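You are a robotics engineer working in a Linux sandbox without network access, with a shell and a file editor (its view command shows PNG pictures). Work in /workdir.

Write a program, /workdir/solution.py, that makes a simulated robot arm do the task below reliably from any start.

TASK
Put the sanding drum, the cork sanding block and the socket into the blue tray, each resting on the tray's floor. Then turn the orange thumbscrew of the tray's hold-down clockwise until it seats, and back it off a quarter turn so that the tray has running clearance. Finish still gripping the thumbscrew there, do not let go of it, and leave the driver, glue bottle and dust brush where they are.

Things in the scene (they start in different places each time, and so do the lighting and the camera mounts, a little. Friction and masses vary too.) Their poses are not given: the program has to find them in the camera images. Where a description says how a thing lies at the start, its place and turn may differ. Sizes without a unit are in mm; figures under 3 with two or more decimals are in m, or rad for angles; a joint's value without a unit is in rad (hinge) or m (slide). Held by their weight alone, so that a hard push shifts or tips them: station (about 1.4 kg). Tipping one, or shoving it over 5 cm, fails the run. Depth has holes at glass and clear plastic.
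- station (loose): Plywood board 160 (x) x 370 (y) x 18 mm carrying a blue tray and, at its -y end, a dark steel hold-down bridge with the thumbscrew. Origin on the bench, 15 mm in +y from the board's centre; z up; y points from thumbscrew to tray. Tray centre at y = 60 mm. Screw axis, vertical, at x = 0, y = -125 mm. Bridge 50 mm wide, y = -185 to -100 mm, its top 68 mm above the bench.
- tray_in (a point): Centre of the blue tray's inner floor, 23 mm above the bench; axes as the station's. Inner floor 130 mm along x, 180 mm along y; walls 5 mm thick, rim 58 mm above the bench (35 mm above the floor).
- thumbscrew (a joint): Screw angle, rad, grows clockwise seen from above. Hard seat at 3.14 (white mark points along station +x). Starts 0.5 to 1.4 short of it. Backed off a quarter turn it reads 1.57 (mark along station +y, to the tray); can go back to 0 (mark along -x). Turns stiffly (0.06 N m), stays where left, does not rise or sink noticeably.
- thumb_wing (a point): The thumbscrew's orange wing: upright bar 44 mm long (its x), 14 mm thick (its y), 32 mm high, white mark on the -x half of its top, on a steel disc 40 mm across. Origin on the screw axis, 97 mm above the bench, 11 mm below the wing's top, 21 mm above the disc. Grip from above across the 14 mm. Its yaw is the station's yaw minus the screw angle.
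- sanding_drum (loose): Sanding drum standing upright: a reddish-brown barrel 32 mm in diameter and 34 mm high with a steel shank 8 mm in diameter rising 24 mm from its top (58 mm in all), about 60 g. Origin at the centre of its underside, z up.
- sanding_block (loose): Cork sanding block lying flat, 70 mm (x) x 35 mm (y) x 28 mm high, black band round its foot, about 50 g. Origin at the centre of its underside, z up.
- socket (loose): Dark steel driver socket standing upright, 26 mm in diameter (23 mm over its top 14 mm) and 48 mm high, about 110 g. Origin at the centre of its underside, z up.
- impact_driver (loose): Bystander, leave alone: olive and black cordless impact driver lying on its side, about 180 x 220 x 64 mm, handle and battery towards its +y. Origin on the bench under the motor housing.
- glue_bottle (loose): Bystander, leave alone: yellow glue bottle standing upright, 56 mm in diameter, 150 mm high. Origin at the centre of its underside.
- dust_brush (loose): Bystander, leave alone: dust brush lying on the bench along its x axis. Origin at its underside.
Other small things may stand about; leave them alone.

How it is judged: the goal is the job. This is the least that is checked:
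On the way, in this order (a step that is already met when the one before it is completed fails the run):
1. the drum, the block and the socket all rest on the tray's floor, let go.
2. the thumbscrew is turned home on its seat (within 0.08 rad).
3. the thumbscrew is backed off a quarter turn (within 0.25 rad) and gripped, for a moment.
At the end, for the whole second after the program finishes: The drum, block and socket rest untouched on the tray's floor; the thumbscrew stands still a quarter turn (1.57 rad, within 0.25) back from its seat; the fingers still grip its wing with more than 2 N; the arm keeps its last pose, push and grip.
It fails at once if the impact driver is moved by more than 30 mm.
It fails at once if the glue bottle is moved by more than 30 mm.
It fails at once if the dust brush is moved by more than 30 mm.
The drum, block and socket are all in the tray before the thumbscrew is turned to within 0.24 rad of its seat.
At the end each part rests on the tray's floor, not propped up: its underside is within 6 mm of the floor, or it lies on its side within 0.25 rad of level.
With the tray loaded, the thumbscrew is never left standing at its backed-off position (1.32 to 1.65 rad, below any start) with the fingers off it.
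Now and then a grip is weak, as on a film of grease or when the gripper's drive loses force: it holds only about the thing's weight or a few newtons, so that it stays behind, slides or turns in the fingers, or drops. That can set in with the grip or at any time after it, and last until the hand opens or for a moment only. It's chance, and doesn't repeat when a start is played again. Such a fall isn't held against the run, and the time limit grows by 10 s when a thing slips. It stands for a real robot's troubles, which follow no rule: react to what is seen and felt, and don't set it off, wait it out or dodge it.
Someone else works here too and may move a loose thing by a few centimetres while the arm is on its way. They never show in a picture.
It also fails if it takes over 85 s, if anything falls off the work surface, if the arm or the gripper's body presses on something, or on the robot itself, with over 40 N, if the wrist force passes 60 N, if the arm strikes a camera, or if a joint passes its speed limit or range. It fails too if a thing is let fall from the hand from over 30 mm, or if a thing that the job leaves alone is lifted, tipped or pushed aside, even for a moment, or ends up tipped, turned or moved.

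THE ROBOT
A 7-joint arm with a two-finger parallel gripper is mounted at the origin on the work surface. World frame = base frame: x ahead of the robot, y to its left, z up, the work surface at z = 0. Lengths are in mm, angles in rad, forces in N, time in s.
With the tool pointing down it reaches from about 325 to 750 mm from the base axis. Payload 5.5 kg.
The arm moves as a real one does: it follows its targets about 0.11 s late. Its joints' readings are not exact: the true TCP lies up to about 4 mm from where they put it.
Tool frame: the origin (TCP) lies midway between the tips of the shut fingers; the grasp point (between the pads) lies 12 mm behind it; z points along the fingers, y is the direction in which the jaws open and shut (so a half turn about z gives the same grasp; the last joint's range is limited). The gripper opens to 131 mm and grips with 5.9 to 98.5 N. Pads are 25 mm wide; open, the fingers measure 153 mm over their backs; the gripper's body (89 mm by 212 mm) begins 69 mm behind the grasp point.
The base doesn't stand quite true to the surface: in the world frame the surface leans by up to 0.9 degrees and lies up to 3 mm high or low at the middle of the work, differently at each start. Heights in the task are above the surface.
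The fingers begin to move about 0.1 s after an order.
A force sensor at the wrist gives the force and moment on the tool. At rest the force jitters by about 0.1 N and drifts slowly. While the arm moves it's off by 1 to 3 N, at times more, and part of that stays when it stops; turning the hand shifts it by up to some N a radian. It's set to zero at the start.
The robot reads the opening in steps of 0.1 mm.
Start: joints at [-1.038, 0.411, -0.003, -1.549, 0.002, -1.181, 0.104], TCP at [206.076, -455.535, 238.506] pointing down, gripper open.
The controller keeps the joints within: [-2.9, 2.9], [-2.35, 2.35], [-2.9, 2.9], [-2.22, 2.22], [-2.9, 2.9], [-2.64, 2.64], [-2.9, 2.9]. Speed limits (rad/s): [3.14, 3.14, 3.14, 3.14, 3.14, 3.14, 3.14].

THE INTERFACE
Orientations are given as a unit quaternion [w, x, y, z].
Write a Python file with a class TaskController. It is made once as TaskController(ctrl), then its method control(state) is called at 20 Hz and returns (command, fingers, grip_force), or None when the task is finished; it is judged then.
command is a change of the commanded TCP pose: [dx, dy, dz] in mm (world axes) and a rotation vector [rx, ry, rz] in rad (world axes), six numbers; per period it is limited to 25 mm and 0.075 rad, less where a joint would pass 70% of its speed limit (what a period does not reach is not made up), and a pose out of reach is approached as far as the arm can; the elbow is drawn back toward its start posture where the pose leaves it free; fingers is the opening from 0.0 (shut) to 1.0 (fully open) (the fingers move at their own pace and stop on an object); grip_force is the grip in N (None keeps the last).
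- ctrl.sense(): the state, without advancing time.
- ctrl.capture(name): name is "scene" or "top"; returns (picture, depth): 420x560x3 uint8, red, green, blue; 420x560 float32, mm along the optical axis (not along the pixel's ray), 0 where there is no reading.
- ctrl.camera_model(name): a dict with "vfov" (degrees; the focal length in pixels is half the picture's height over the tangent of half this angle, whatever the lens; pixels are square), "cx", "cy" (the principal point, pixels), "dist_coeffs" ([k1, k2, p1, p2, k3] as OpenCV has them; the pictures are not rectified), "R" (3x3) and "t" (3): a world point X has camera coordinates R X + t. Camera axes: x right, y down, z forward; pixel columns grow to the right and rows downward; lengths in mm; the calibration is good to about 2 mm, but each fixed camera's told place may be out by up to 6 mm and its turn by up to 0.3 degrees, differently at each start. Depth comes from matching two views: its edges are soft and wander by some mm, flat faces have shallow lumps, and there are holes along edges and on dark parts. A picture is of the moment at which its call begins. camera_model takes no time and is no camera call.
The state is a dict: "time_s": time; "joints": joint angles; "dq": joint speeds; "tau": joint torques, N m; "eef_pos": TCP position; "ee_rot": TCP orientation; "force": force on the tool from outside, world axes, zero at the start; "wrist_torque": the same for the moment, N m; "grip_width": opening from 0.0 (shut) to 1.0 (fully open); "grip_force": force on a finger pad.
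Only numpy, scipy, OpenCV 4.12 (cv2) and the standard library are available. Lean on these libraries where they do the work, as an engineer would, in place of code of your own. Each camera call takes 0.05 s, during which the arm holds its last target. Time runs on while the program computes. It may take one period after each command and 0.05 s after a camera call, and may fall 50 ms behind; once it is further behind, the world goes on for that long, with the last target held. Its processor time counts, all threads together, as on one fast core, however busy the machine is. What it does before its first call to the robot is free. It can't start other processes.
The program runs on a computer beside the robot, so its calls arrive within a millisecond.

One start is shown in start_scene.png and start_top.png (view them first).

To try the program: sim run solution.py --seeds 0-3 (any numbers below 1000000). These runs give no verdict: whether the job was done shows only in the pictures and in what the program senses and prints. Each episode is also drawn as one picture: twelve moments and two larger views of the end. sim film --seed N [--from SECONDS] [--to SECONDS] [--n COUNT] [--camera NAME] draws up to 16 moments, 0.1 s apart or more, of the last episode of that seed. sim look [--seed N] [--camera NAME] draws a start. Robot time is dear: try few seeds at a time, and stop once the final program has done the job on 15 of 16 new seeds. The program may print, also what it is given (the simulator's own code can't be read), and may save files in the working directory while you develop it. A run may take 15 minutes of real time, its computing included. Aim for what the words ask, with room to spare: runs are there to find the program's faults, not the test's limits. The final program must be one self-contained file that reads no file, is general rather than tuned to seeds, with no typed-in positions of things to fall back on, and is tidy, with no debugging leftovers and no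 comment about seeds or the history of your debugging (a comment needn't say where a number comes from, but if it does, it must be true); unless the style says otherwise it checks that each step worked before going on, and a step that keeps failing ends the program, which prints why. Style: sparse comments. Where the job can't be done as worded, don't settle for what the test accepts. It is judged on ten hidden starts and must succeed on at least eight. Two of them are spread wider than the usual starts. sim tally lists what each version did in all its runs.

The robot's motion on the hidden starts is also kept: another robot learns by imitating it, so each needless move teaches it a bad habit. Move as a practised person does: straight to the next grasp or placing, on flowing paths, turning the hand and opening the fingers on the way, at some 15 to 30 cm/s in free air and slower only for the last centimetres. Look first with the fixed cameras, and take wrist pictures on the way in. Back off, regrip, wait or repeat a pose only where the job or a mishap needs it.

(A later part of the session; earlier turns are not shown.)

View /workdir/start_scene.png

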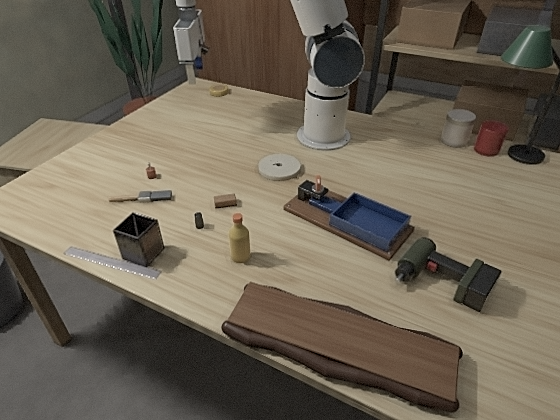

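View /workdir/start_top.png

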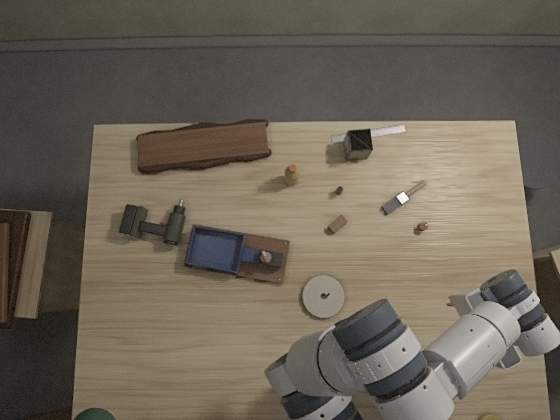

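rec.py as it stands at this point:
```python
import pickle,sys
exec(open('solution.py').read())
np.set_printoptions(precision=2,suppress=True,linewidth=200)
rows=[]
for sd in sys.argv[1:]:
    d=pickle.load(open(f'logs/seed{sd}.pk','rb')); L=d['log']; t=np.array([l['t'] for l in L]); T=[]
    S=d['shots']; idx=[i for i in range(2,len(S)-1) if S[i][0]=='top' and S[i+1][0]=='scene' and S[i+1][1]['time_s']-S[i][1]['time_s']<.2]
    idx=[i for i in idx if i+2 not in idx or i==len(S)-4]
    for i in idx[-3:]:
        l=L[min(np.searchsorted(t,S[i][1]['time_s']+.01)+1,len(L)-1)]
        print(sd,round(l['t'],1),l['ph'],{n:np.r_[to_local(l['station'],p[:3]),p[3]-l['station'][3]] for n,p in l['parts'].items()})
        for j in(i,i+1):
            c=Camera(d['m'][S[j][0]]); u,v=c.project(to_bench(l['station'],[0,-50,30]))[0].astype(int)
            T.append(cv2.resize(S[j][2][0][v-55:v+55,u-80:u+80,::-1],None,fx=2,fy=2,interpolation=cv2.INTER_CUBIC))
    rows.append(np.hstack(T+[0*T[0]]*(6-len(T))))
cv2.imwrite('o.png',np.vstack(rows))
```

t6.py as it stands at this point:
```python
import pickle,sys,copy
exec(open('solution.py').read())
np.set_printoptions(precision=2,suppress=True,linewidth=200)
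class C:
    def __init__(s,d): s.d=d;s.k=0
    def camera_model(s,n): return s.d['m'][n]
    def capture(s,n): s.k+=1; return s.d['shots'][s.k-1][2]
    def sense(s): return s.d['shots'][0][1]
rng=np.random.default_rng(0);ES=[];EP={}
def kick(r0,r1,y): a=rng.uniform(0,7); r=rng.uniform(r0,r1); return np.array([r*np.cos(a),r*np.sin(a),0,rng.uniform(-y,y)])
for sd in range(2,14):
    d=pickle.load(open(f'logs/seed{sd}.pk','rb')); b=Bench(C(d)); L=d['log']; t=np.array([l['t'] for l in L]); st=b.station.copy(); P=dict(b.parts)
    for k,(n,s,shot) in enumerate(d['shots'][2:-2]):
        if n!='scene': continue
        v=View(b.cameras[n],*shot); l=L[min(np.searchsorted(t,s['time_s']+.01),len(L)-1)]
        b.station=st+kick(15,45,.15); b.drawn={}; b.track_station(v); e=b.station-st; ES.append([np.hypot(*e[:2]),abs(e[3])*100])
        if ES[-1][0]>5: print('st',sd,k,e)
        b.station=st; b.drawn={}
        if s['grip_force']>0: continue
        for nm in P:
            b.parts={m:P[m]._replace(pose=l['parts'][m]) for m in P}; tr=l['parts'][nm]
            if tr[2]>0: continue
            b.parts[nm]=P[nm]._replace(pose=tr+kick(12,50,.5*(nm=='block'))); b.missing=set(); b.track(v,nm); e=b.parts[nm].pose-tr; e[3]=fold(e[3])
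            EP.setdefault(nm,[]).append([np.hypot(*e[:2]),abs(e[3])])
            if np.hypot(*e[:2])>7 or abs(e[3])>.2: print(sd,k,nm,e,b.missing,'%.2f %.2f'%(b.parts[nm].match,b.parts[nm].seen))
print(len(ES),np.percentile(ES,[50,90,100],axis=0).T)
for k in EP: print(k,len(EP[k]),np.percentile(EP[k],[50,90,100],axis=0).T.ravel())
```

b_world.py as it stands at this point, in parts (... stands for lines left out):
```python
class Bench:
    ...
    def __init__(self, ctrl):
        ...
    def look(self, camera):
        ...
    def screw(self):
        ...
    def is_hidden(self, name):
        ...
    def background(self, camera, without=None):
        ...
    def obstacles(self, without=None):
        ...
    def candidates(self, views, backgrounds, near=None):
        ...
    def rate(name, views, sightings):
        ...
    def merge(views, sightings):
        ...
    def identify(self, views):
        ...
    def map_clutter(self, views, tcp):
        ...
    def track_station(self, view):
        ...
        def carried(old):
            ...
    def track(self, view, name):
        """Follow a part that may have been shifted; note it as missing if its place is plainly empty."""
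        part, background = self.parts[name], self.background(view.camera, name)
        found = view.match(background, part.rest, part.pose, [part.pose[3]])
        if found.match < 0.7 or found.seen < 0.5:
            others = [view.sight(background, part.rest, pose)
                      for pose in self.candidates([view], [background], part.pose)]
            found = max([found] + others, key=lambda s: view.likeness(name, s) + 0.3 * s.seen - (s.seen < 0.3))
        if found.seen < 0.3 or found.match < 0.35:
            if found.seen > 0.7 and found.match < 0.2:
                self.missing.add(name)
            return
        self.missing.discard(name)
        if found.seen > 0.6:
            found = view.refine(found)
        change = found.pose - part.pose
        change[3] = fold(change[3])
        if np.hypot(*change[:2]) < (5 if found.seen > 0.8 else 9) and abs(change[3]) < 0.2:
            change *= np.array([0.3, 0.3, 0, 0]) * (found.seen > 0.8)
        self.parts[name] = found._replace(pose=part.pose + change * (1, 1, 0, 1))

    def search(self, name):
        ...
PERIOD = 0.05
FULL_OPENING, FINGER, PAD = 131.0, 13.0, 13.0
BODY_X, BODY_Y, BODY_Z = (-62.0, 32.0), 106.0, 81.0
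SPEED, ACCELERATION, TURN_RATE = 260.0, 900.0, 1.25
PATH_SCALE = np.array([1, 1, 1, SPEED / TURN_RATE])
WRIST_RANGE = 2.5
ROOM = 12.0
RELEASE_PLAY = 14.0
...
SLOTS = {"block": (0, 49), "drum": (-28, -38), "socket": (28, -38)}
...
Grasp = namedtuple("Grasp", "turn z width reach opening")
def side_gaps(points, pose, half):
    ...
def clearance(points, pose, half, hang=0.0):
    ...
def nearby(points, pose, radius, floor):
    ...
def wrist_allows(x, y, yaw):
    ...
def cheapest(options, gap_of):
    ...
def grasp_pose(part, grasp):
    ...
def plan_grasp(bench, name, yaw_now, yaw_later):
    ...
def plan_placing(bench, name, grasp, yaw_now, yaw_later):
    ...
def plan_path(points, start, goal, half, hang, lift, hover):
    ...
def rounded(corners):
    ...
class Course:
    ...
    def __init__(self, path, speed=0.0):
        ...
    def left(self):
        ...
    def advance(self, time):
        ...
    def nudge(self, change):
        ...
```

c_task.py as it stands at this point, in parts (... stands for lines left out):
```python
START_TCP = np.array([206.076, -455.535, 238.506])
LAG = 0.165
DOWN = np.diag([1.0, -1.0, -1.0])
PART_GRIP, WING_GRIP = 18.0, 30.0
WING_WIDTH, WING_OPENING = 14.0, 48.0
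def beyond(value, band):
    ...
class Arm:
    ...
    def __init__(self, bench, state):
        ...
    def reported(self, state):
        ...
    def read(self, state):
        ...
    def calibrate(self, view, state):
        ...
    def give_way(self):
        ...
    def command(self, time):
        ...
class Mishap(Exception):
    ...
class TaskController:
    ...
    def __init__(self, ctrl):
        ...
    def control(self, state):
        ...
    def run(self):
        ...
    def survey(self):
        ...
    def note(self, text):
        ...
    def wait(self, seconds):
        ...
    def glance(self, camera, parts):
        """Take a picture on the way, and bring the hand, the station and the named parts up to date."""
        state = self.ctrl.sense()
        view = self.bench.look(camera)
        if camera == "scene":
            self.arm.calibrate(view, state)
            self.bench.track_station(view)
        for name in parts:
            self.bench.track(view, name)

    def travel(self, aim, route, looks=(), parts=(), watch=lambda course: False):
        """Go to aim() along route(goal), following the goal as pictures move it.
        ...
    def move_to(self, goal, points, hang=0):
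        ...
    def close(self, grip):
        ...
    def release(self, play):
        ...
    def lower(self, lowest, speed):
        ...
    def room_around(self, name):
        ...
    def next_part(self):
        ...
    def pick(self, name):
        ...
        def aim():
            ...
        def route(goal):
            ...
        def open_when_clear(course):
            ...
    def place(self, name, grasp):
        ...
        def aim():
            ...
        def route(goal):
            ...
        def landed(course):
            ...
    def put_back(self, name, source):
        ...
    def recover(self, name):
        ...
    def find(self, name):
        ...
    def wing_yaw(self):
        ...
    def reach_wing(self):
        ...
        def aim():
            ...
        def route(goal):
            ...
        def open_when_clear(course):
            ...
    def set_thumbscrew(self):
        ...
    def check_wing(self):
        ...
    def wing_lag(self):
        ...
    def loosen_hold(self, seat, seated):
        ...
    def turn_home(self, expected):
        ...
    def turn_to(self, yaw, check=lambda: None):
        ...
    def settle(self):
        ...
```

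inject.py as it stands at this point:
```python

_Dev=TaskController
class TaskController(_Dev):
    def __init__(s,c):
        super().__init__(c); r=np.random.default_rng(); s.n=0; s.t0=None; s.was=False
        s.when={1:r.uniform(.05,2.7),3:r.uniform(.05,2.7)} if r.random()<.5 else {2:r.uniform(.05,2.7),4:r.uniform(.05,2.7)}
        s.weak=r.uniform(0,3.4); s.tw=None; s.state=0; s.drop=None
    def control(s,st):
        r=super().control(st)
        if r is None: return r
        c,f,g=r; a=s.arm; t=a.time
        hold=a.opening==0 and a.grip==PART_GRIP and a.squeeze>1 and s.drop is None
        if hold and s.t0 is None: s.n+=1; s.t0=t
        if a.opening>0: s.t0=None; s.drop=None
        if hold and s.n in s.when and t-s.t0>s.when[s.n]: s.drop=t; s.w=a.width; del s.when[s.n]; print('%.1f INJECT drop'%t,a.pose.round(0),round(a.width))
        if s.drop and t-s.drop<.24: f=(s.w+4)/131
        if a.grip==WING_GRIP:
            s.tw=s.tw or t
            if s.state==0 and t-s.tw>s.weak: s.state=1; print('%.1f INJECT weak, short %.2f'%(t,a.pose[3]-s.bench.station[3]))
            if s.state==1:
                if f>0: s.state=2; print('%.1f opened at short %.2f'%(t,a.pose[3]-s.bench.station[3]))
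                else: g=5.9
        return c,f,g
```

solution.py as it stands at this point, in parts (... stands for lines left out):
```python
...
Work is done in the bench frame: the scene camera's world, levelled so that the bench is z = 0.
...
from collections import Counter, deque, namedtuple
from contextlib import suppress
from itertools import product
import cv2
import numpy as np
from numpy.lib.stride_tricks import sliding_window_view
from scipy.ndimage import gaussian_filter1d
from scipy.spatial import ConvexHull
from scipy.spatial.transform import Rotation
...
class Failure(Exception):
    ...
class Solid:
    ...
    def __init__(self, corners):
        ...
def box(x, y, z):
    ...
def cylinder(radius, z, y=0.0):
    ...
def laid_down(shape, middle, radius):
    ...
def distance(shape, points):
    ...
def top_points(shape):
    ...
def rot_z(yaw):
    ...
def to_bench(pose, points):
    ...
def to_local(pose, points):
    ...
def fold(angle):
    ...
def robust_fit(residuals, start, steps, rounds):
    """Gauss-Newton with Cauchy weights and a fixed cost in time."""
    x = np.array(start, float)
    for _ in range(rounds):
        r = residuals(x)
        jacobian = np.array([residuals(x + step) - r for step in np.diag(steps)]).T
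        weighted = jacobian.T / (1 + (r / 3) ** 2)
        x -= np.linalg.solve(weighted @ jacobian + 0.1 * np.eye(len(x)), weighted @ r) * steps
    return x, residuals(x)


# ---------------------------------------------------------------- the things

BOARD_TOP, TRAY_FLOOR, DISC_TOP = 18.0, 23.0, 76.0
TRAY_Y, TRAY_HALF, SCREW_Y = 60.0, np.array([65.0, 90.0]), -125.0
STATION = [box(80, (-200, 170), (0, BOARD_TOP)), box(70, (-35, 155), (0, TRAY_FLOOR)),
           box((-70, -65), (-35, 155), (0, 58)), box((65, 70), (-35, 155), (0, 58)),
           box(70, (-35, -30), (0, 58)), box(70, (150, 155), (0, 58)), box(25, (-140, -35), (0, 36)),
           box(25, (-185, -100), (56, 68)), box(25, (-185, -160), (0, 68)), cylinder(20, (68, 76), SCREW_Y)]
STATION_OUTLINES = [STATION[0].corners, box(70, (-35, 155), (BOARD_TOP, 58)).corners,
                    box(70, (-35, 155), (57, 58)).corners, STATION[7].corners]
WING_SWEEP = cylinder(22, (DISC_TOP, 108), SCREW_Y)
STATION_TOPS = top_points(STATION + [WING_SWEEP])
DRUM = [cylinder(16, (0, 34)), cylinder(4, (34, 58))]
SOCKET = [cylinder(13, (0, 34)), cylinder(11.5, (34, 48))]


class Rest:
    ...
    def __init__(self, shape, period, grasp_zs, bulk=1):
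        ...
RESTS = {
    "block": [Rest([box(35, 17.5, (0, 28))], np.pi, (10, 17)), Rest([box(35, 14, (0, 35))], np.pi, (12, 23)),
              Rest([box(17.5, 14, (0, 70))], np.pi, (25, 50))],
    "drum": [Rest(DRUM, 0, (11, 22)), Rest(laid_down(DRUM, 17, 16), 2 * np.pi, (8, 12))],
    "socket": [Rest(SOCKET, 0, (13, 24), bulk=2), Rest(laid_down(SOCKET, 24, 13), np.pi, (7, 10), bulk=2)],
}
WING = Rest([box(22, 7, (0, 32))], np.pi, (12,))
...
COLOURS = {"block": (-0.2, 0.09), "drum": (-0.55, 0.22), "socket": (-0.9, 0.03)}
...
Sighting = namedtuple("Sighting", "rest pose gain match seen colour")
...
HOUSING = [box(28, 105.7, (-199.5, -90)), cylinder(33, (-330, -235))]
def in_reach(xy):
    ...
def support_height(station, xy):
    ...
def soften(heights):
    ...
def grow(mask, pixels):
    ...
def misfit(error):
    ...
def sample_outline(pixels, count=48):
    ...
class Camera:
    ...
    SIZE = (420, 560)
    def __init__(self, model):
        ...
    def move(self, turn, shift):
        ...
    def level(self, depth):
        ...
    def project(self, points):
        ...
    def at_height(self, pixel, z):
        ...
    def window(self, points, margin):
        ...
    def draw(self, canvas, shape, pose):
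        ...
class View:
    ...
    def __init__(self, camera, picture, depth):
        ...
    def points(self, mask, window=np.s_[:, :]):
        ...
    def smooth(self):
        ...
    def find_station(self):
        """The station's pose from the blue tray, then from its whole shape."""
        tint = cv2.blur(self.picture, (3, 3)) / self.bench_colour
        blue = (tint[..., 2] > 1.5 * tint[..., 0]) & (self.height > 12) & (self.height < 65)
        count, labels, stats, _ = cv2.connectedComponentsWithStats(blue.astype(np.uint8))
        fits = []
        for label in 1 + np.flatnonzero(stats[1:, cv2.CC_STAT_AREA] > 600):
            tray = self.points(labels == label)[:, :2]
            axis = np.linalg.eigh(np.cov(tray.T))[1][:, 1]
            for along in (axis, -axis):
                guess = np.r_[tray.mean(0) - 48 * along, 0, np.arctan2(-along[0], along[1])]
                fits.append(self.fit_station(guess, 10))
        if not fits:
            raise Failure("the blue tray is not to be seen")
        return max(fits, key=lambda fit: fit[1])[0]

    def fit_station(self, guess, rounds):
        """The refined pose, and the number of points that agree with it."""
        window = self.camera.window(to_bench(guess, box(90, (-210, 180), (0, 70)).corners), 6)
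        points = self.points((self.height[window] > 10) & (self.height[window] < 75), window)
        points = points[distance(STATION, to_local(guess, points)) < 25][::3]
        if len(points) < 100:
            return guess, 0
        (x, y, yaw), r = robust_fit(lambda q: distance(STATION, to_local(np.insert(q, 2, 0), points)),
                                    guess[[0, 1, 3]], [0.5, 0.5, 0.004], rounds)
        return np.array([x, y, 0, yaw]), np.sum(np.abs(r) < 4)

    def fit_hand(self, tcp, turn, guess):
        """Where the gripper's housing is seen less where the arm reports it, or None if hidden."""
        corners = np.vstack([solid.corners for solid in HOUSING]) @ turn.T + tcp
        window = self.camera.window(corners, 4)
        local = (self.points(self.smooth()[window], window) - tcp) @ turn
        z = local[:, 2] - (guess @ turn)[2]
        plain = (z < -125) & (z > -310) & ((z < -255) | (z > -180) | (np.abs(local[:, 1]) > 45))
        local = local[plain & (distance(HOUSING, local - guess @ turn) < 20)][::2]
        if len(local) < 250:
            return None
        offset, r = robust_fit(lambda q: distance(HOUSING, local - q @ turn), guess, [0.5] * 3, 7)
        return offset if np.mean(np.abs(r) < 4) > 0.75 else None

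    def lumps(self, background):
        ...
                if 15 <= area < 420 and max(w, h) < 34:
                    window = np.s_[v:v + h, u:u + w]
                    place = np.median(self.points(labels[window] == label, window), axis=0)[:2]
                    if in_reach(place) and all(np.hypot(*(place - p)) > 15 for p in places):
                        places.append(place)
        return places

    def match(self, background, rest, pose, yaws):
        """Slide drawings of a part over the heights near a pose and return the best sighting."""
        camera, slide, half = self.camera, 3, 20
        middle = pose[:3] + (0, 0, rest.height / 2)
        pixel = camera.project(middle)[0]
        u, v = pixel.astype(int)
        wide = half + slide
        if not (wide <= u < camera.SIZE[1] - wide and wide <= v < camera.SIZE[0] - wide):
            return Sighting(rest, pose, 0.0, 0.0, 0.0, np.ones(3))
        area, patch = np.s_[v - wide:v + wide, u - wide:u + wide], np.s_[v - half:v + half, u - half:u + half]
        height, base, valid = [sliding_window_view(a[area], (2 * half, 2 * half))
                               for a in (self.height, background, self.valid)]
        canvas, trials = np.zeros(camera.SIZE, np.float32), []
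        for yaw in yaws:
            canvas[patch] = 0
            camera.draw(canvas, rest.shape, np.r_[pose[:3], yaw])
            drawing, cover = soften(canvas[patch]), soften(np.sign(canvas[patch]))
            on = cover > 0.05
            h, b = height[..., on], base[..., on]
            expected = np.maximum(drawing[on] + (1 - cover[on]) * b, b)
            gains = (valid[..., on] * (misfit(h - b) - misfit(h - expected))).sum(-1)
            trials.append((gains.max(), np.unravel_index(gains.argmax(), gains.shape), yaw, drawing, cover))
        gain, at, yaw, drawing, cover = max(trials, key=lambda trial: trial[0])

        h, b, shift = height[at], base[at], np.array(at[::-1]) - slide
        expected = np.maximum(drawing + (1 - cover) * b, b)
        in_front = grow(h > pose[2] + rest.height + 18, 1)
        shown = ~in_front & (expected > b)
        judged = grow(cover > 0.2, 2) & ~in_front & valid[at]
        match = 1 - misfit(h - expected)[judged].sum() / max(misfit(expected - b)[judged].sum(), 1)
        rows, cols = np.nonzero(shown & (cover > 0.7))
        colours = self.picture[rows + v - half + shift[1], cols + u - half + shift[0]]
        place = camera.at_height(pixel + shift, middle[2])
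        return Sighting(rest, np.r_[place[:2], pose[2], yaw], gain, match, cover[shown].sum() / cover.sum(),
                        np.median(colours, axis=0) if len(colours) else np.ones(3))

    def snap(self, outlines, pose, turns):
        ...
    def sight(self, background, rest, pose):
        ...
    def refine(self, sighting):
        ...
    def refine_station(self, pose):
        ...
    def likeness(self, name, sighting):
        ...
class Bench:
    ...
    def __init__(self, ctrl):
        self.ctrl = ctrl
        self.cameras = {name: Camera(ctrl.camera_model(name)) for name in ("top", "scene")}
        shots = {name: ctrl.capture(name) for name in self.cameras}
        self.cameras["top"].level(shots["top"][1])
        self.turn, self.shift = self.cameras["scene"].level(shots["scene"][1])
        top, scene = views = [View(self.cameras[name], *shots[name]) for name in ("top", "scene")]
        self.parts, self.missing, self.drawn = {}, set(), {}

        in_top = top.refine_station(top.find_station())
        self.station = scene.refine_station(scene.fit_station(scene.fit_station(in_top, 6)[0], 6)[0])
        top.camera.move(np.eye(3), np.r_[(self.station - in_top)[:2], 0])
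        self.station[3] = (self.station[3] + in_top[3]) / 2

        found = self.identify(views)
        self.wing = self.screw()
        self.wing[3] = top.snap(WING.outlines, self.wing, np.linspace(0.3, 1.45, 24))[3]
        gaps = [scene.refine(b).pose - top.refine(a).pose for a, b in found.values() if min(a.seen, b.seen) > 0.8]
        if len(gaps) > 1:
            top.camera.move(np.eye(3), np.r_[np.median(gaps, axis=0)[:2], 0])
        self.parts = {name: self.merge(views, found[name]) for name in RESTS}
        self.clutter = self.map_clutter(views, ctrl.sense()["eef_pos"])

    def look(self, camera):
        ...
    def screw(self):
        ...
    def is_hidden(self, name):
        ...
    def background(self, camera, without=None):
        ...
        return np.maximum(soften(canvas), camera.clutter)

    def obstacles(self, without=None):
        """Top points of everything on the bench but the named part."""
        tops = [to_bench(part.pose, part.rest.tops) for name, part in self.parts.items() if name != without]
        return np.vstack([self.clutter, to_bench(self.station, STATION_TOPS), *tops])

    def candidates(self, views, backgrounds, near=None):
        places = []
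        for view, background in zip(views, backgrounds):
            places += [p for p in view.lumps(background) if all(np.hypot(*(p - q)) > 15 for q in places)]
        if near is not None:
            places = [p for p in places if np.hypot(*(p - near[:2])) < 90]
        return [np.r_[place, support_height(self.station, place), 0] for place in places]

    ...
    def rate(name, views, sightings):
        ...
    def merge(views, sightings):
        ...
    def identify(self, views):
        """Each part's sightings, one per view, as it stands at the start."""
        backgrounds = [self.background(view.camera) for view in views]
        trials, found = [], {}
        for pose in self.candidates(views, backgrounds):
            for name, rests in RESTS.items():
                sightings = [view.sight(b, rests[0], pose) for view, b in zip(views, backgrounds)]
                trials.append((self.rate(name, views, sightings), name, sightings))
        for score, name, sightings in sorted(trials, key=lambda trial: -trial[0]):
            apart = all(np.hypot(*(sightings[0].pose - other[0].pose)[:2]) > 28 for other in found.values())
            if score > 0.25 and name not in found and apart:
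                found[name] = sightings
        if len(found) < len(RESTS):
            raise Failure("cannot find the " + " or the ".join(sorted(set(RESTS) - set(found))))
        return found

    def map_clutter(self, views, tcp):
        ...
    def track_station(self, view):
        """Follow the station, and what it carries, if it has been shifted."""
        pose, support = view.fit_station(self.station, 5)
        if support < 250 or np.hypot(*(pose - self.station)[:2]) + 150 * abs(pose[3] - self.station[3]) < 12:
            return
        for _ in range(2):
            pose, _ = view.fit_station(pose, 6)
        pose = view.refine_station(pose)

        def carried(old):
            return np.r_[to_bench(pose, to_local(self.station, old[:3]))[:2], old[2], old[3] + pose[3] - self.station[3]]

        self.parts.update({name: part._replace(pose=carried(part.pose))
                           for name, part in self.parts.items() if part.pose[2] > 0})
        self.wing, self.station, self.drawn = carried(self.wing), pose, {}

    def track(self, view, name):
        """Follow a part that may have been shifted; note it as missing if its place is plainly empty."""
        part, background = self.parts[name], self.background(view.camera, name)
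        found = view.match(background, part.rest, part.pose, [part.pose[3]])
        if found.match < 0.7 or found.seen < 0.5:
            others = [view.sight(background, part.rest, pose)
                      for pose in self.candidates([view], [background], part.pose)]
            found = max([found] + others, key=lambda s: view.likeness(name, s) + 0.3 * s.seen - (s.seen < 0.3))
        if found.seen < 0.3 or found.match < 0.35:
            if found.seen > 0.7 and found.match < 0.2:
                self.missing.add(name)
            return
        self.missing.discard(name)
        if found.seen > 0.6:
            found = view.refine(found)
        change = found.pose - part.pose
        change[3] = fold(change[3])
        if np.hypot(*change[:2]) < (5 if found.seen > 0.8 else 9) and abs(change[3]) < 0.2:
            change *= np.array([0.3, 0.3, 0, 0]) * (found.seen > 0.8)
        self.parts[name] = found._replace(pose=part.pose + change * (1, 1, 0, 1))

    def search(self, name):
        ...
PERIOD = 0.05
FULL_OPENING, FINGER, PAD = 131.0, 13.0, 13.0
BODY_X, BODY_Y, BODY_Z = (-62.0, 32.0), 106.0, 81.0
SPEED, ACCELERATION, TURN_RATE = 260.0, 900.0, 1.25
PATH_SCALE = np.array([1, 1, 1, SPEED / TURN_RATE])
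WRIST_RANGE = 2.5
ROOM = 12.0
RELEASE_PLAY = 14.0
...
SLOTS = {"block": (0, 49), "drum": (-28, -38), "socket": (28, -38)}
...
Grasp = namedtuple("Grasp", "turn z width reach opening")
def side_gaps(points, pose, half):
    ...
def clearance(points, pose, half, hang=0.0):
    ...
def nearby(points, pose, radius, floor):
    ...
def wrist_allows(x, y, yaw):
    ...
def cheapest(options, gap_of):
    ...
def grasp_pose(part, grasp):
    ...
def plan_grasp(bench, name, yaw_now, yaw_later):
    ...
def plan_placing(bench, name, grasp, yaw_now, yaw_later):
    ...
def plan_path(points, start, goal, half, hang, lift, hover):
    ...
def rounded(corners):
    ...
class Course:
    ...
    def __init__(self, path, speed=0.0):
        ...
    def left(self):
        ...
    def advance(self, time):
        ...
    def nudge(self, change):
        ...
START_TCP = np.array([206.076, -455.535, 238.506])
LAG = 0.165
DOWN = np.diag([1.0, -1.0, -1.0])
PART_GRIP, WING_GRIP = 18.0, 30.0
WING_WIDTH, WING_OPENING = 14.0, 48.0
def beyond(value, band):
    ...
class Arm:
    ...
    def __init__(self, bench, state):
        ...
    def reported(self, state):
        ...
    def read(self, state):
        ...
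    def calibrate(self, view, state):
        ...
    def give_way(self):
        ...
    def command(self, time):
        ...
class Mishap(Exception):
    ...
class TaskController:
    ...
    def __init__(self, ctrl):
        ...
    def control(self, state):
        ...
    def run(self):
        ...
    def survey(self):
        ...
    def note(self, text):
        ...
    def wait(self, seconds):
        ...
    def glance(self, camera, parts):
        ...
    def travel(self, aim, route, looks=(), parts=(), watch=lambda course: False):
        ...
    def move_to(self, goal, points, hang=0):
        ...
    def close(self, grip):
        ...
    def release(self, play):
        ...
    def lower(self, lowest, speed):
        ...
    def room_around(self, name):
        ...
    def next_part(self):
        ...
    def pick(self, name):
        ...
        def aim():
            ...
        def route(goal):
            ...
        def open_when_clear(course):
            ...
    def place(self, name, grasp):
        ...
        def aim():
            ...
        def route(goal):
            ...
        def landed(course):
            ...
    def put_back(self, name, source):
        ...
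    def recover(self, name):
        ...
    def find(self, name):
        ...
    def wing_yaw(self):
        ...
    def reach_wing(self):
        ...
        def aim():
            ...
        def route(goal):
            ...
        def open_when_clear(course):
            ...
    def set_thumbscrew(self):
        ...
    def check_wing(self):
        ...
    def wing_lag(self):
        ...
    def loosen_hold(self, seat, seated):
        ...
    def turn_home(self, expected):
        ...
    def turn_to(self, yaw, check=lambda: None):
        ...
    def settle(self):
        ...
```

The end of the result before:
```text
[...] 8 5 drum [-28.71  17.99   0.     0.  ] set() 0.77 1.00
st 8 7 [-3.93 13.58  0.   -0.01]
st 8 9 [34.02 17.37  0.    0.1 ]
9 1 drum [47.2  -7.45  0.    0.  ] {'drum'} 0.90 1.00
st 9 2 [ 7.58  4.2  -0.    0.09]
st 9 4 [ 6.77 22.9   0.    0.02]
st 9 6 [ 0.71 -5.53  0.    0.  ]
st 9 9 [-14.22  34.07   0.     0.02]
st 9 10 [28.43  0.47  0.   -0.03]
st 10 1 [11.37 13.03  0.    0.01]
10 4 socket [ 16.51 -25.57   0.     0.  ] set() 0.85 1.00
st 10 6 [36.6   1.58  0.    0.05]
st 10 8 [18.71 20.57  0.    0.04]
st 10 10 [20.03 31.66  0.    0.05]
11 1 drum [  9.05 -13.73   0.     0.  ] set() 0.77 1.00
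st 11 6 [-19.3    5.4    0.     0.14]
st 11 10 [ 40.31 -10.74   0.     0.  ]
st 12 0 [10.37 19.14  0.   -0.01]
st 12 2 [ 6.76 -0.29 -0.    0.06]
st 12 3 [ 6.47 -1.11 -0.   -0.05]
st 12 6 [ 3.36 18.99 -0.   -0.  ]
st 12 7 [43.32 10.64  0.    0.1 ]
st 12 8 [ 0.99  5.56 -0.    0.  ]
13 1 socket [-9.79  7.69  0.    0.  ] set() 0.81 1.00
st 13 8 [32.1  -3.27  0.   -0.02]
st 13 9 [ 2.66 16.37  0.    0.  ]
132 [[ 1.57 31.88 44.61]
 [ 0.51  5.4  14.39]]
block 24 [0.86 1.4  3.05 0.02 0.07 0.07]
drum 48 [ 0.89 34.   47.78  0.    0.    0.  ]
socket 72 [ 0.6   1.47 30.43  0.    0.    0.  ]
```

```bash
cd /workdir; python3 - <<'E'
def rep(s,a,b):
    assert a in s,a
    return s.replace(a,b)
s=open('a_per.py').read()
s=rep(s,'''    def match(self, background, rest, pose, yaws):''','''    def match(self, background, rest, pose, yaws, slide=3):''')
s=rep(s,"camera, slide, half = self.camera, 3, 20","camera, half = self.camera, 20")
s=rep(s,"WING_SWEEP = ",'''# How near each cell of a 4 mm grid round the station is to its surface, from 0 to 1.
GRID_LOW, GRID_SIZE = np.array([-200, -320, 0]), (100, 150, 20)
GRID_CELLS = GRID_LOW + 2 + 4 * np.indices(GRID_SIZE).reshape(3, -1).T
STATION_NEARNESS = np.exp(-np.square(distance(STATION, GRID_CELLS) / 6)).reshape(GRID_SIZE)
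WING_SWEEP = ''')
a=s.index("    def fit_station");b=s.index("    def fit_hand")
s=s[:a]+'''    def fit_station(self, guess):
        """The station's pose within some 5 cm of a guess, how well it fits, and how well the guess does."""
        window = self.camera.window(to_bench(guess, box(130, (-250, 220), (0, 70)).corners), 0)
        points = self.points((self.height[window] > 10) & (self.height[window] < 72), window)
        local = to_local(guess, points)
        points = points[(np.abs(local[:, 0]) < 130) & (np.abs(local[:, 1] + 15) < 235) & (local[:, 2] < 75)]
        upright = points[points[:, 2] > 30]
        if len(upright) < 150:
            return guess, 0.0, 0.0
        upright = upright[::len(upright) // 150]

        def nearness(pose, shifts):
            cells = ((to_local(pose, upright) - GRID_LOW) // 4).astype(int) - shifts[:, None]
            return STATION_NEARNESS.take(np.ravel_multi_index(cells.T, GRID_SIZE, mode="clip")).mean(0)

        shifts = np.mgrid[-12:13:2, -12:13:2, 0:1].reshape(3, -1).T
        turns = np.linspace(-0.18, 0.18, 7)
        scores = np.array([nearness(guess + (0, 0, 0, turn), shifts) for turn in turns])
        i, j = np.unravel_index(scores.argmax(), scores.shape)
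        coarse = guess + (0, 0, 0, turns[i])
        coarse[:3] = to_bench(coarse, 4 * shifts[j])
        points = points[distance(STATION, to_local(coarse, points)) < 15][::4]
        (x, y, yaw), _ = robust_fit(lambda q: distance(STATION, to_local(np.insert(q, 2, 0), points)),
                                    coarse[[0, 1, 3]], [0.5, 0.5, 0.004], 6)
        pose, in_place = np.array([x, y, 0, yaw]), np.zeros((1, 3), int)
        return pose, nearness(pose, in_place)[0], nearness(guess, in_place)[0]

'''+s[b:]
s=rep(s,"self.fit_station(guess, 10)","self.fit_station(guess)")
open('a_per.py','w').write(s)
s=open('b_world.py').read()
s=rep(s,"scene.fit_station(scene.fit_station(in_top, 6)[0], 6)[0]","scene.fit_station(in_top)[0]")
a=s.index("        pose, support = view.fit_station");b=s.index("        pose = view.refine_station(pose)")
s=s[:a]+'''        pose, fit, fit_before = view.fit_station(self.station)
        if fit < fit_before + 0.12 or np.hypot(*(pose - self.station)[:2]) + 150 * abs(pose[3] - self.station[3]) < 9:
            return
'''+s[b:]
s=rep(s,'''            others = [view.sight(background, part.rest, pose)
                      for pose in self.candidates([view], [background], part.pose)]
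            found = max([found] + others, key=lambda s: view.likeness(name, s) + 0.3 * s.seen - (s.seen < 0.3))
''','''            further = view.match(background, part.rest, part.pose, [part.pose[3]], slide=16)
            further = view.sight(background, part.rest, further.pose)
            if further.gain > max(found.gain, 15) and view.likeness(name, further) > 0.15:
                found = further
''')
s=rep(s,"backgrounds, near=None)","backgrounds)")
s=rep(s,'''        if near is not None:
            places = [p for p in places if np.hypot(*(p - near[:2])) < 90]
''','')
open('b_world.py','w').write(s)
E
cat a_per.py b_world.py c_task.py > solution.py
sed -i 's/^        b.station=st+kick/        _,f1,f0=v.fit_station(st); FF.append([f1,f1-f0,np.hypot(*(_-st)[:2])+150*abs(_[3]-st[3])])\n&/; s/ES=\[\];/ES=[];FF=[];/' t6.py; echo 'print(np.percentile(FF,[0,50,90,100],axis=0).T)' >> t6.py
export OMP_NUM_THREADS=1 OPENBLAS_NUM_THREADS=1; python3 t6.py; python3 t3.py | cut -c1-60 > new.txt; awk '{printf "%s:%s/%s ",$1,$3,$5}' new.txt; grep -c yaw new.txt
```

```text
2 4 socket [-13.03 -21.15   0.     0.  ] set() 0.82 1.00
6 0 drum [29.9   3.41  0.    0.  ] set() 0.87 1.00
6 1 drum [-33.75   5.98   0.     0.  ] set() 0.87 1.00
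6 3 drum [-35.8  -23.64   0.     0.  ] set() 0.87 1.00
6 3 socket [-14.29  11.74   0.     0.  ] set() 0.81 1.00
6 4 drum [24.87 30.8   0.    0.  ] set() 0.87 1.00
7 1 socket [-11.7 -15.3   0.    0. ] set() 0.78 1.00
8 3 drum [-36.85 -23.98   0.     0.  ] set() 0.77 1.00
8 5 drum [-28.71  17.99   0.     0.  ] set() 0.77 1.00
10 4 socket [ 16.51 -25.57   0.     0.  ] set() 0.85 1.00
11 1 drum [  9.05 -13.73   0.     0.  ] set() 0.77 1.00
13 1 socket [-9.79  7.69  0.    0.  ] set() 0.81 1.00
132 [[0.78 1.78 3.09]
 [0.39 0.77 1.27]]
block 24 [0.7  1.57 3.2  0.02 0.06 0.07]
drum 48 [ 0.93 31.23 43.96  0.    0.    0.  ]
socket 72 [ 0.63  1.49 30.43  0.    0.    0.  ]
[[ 0.54  0.66  0.79  0.84]
 [-0.02  0.01  0.02  0.03]
 [ 0.47  2.34  3.45  4.89]]
0:-0.33/0.85 1:0.32/1.00 2:0.06/0.80 3:-0.29/1.35 4:-0.28/1.25 5:0.20/1.05 6:-0.19/0.95 7:-0.08/1.05 8:-0.16/1.35 9:0.19/1.35 10:-0.32/0.95 11:-0.22/1.25 12:-0.24/1.30 13:-0.17/1.20 14:-0.32/1.30 15:0.25/0.60 16:0.07/0.80 17:-0.31/1.30 18:0.25/0.85 19:-0.14/1.05 20:0.00/0.90 21:-0.02/1.40 22:-0.26/0.70 23:0.18/1.00 24:-0.10/0.75 25:0.00/0.55 26:0.11/1.05 27:-0.12/0.80 28:-0.33/0.80 29:0.08/0.55 30:0.22/0.60 31:0.13/0.55 32:-0.09/0.70 33:0.32/0.50 34:-0.20/0.85 35:-0.24/0.75 36:0.06/1.15 37:0.11/1.10 38:-0.22/0.80 39:-0.20/0.60 40:0.17/0.60 41:-0.23/0.85 42:0.34/1.25 43:0.29/0.90 44:-0.06/1.15 45:0.28/1.30 46:-0.06/1.15 47:-0.25/0.70 48
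```

```bash
cd /workdir; python3 - <<'E'
s=open('t6.py').read()
s=s.replace("b.parts[nm]=P[nm]._replace(pose=tr+kick(12,50,.5*(nm=='block')));","b.parts[nm]=P0=P[nm]._replace(pose=tr+kick(12,50,.5*(nm=='block')));")
s=s.replace("'%.2f %.2f'%(b.parts[nm].match,b.parts[nm].seen))","*['g%.0f m%.2f s%.2f l%.2f %s|'%(*q[2:5],v.likeness(nm,q),(q.pose-tr)[:2].round()) for bg in [b.background(v.camera,nm)] for q in (v.match(bg,P0.rest,P0.pose,[0]),v.match(bg,P0.rest,P0.pose,[0],16),v.match(bg,P0.rest,tr,[0]))])")
open('t6.py','w').write(s)
E
python3 t6.py
```

```text
2 4 socket [-13.03 -21.15   0.     0.  ] set() g0 m1.00 s0.00 l-0.03 [-24. -40.]| g5 m0.77 s0.21 l0.43 [ 31. -58.]| g1 m-0.17 s0.15 l-0.44 [10. 18.]|
6 0 drum [29.9   3.41  0.    0.  ] set() g7 m0.36 s0.13 l0.16 [29. 14.]| g15 m0.80 s0.12 l0.66 [2. 1.]| g16 m0.79 s0.12 l0.66 [4. 3.]|
6 1 drum [-33.75   5.98   0.     0.  ] set() g-28 m-0.01 s0.21 l-0.35 [-18.   6.]| g17 m0.85 s0.09 l0.72 [3. 3.]| g18 m0.87 s0.10 l0.74 [4. 3.]|
6 3 drum [-35.8  -23.64   0.     0.  ] set() g-23 m-0.31 s0.20 l-0.61 [-26. -13.]| g17 m0.84 s0.10 l0.72 [6. 3.]| g17 m0.84 s0.12 l0.72 [9. 2.]|
6 3 socket [-14.29  11.74   0.     0.  ] set() g0 m1.00 s0.00 l-0.01 [-25.  -6.]| g2 m-2.07 s0.14 l-1.27 [50. -1.]| g0 m1.00 s0.00 l-0.01 [-10. -18.]|
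6 4 drum [24.87 30.8   0.    0.  ] set() g4 m-1.40 s0.03 l-2.18 [18. 16.]| g17 m0.64 s0.12 l0.51 [-2. -2.]| g17 m0.61 s0.09 l0.51 [0. 0.]|
7 1 socket [-11.7 -15.3   0.    0. ] set() g0 m1.00 s0.00 l-0.02 [-22. -35.]| g8 m0.75 s0.24 l0.39 [34. 76.]| g0 m1.00 s0.00 l-0.02 [-11. -20.]|
8 3 drum [-36.85 -23.98   0.     0.  ] set() g-73 m-0.22 s0.53 l-0.52 [-28.  -7.]| g24 m0.83 s0.25 l0.74 [ 6. 11.]| g23 m0.81 s0.25 l0.71 [ 5. 11.]|
8 5 drum [-28.71  17.99   0.     0.  ] set() g-54 m-0.09 s0.37 l-0.43 [-12.  17.]| g19 m0.81 s0.19 l0.75 [1. 1.]| g20 m0.86 s0.18 l0.79 [4. 3.]|
10 4 socket [ 16.51 -25.57   0.     0.  ] set() g0 m0.64 s0.04 l0.32 [26. -7.]| g3 m-1.36 s0.08 l-2.03 [95.  7.]| g0 m0.60 s0.02 l-0.43 [20.  1.]|
11 1 drum [  9.05 -13.73   0.     0.  ] set() g-0 m0.67 s0.03 l-0.51 [-13. -18.]| g2 m-0.14 s0.06 l-1.33 [-38. -48.]| g0 m0.58 s0.08 l-0.61 [ -2. -11.]|
13 1 socket [-9.79  7.69  0.    0.  ] set() g-0 m1.00 s0.00 l-0.03 [-21. -13.]| g4 m-0.00 s0.27 l-0.34 [66. 56.]| g-0 m1.00 s0.00 l-0.03 [-11. -21.]|
132 [[0.78 1.78 3.09]
 [0.39 0.77 1.27]]
block 24 [0.7  1.57 3.2  0.02 0.06 0.07]
drum 48 [ 0.93 31.23 43.96  0.    0.    0.  ]
socket 72 [ 0.63  1.49 30.43  0.    0.    0.  ]
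[[ 0.54  0.66  0.79  0.84]
 [-0.02  0.01  0.02  0.03]
 [ 0.47  2.34  3.45  4.89]]
```

```bash
cd /workdir; python3 - <<'E'
def rep(s,a,b):
    assert a in s,a
    return s.replace(a,b)
s=open('b_world.py').read()
s=rep(s,'''        if found.match < 0.7 or found.seen < 0.5:
''','''        if found.gain < -15 or (found.seen > 0.7 and found.match < 0.2):
            self.missing.add(name)
        if found.match < 0.7 or found.seen < 0.5:
''')
s=rep(s,'''            if found.seen > 0.7 and found.match < 0.2:
                self.missing.add(name)
            return''','''            return''')
open('b_world.py','w').write(s)
s=open('c_task.py').read()
s=rep(s,'''            self.bench.track(view, name)
''','''            self.bench.track(view, name)
        if camera == "scene" and self.bench.missing.intersection(parts):
            self.glance("top", sorted(self.bench.missing))
''')
open('c_task.py','w').write(s)
E
sed -i 's/s.weak=r.uniform(0,3.4)/s.weak=r.uniform(1.35,1.565)/; s/t-s.tw>s.weak:/getattr(s,"lo",0) and a.pose[3]-s.bench.station[3]>s.weak:/; s/s.tw=s.tw or t/s.lo=getattr(s,"lo",0) or a.pose[3]-s.bench.station[3]<.1/; s/uniform(.05,2.7)/uniform(.05,1.8)/g' inject.py; sh goi.sh 24-27;  python3 rec.py 24 25 26 27
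```

View /workdir/o.png

```text
seed 24: ran (40.01 s, 0.56 s of it while the program computed)
  peaks (forces smoothed over 0.04 s; joint_speed as a share of its limit): {'wrist_N': 36.01, 'joint_speed': 0.44}; upsets: ['sanding_drum was moved 35 mm at 1.4 s']
  printed:
    4.0 INJECT drop [ 523. -243.   23.    1.] 35
    4.8 s: block: it slipped in the fingers
    14.9 INJECT drop [ 375. -228.   44.    1.] 7
    16.1 s: drum: it slipped in the fingers
    35.0 INJECT weak, short 1.48
    35.1 s: thumbscrew: poor grip, 5.9 N at 14.0 mm
    36.3 opened at short 1.03
    Done: tray loaded, thumbscrew seated, backed off a quarter turn and held.
    LOG logs/1799215627_11809.pk
seed 25: ran (39.62 s, 0.82 s of it while the program computed)
  peaks (forces smoothed over 0.04 s; joint_speed as a share of its limit): {'wrist_N': 26.69, 'joint_speed': 0.46}
  printed:
    3.0 INJECT drop [ 426. -400.   43.   -2.] 35
    3.7 s: block: it slipped in the fingers
    7.4 s: block: it slipped in the fingers
    10.6 INJECT drop [ 458. -292.   68.   -2.] 35
    11.3 s: block: it slipped in the fingers
    34.8 INJECT weak, short 1.44
    34.9 s: thumbscrew: poor grip, 5.9 N at 14.0 mm
    36.0 opened at short 1.03
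    Done: tray loaded, thumbscrew seated, backed off a quarter turn and held.
    LOG logs/1799215624_11810.pk
seed 26: ran (28.44 s, 1.04 s of it while the program computed)
  peaks (forces smoothed over 0.04 s; joint_speed as a share of its limit): {'wrist_N': 17.3, 'joint_speed': 0.24}
  printed:
    4.2 s: block: it slipped in the fingers
    7.7 INJECT drop [ 407. -129.  101.    1.] 35
    8.4 s: block: it slipped in the fingers
    20.5 INJECT drop [552.  38. 143.   1.] 25
    21.3 s: socket: it slipped in the fingers
    Stopped: cannot find the socket again
    LOG logs/1799215626_11814.pk
seed 27: ran (21.1 s, 0.35 s of it while the program computed)
  peaks (forces smoothed over 0.04 s; joint_speed as a share of its limit): {'wrist_N': 9.46, 'joint_speed': 0.27}; upsets: ['sanding_drum was moved 32 mm at 1.7 s']
  printed:
    12.7 INJECT drop [491. 147. 144.   2.] 32
    13.5 s: drum: it slipped in the fingers
    Stopped: no room for the fingers around the drum
    LOG logs/1799215601_11816.pk
4 run
24 6.1 travel {'block': array([ -67.19, -463.46,    0.  ,    0.78]), 'drum': array([-234.01, -468.12,    0.  ,   -0.01]), 'socket': array([ -78.81, -664.52,    0.  ,   -0.01])}
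24 17.5 travel {'block': array([ 1.12, 85.33, 23.  ,  1.05]), 'drum': array([-235.03, -476.96,    0.  ,   -0.01]), 'socket': array([ -78.67, -664.39,    0.  ,   -0.01])}
24 38.6 run {'block': array([ 1.24, 85.12, 23.  ,  1.05]), 'drum': array([-13.94,  16.86,  23.  ,  -0.01]), 'socket': array([27.27, 15.82, 23.  , -1.05])}
25 8.9 travel {'block': array([ -36.07, -480.09,    0.  ,    1.43]), 'drum': array([ 106.99, -400.58,    0.  ,    0.1 ]), 'socket': array([-155.08, -412.67,    0.  ,    0.1 ])}
25 12.3 travel {'block': array([ -16.18, -378.47,    0.  ,    1.47]), 'drum': array([ 107.17, -400.27,    0.  ,    0.1 ]), 'socket': array([-155.08, -412.67,    0.  ,    0.1 ])}
25 38.2 run {'block': array([ 3.13, 97.91, 23.  ,  1.57]), 'drum': array([-13.82,  20.03,  23.  ,   0.1 ]), 'socket': array([26.88, 15.08, 23.  ,  1.67])}
26 10.1 travel {'block': array([-126.07, -157.79,    0.  ,    0.99]), 'drum': array([   6.41, -470.08,    0.  ,   -0.13]), 'socket': array([ 120.24, -386.03,    0.  ,   -0.13])}
26 26.9 run {'block': array([-126.07, -157.79,    0.  ,    0.99]), 'drum': array([-14.85,  22.88,  23.  ,  -0.13]), 'socket': array([ 120.3 , -386.22,    0.  ,   -0.13])}
26 26.9 run {'block': array([-126.07, -157.79,    0.  ,    0.99]), 'drum': array([-14.85,  22.88,  23.  ,  -0.13]), 'socket': array([ 120.3 , -386.22,    0.  ,   -0.13])}
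27 14.4 travel {'block': array([ 0.93, 99.48, 23.  ,  1.57]), 'drum': array([-223.63,  -64.24,    0.  ,    3.16]), 'socket': array([  32.6 , -365.53,    0.  ,    0.11])}
27 19.6 run {'block': array([ 2.01, 99.17, 23.  ,  1.57]), 'drum': array([-225.21,  -67.61,    0.  ,    2.91]), 'socket': array([13.66, 25.21, 23.  ,  0.11])}
```

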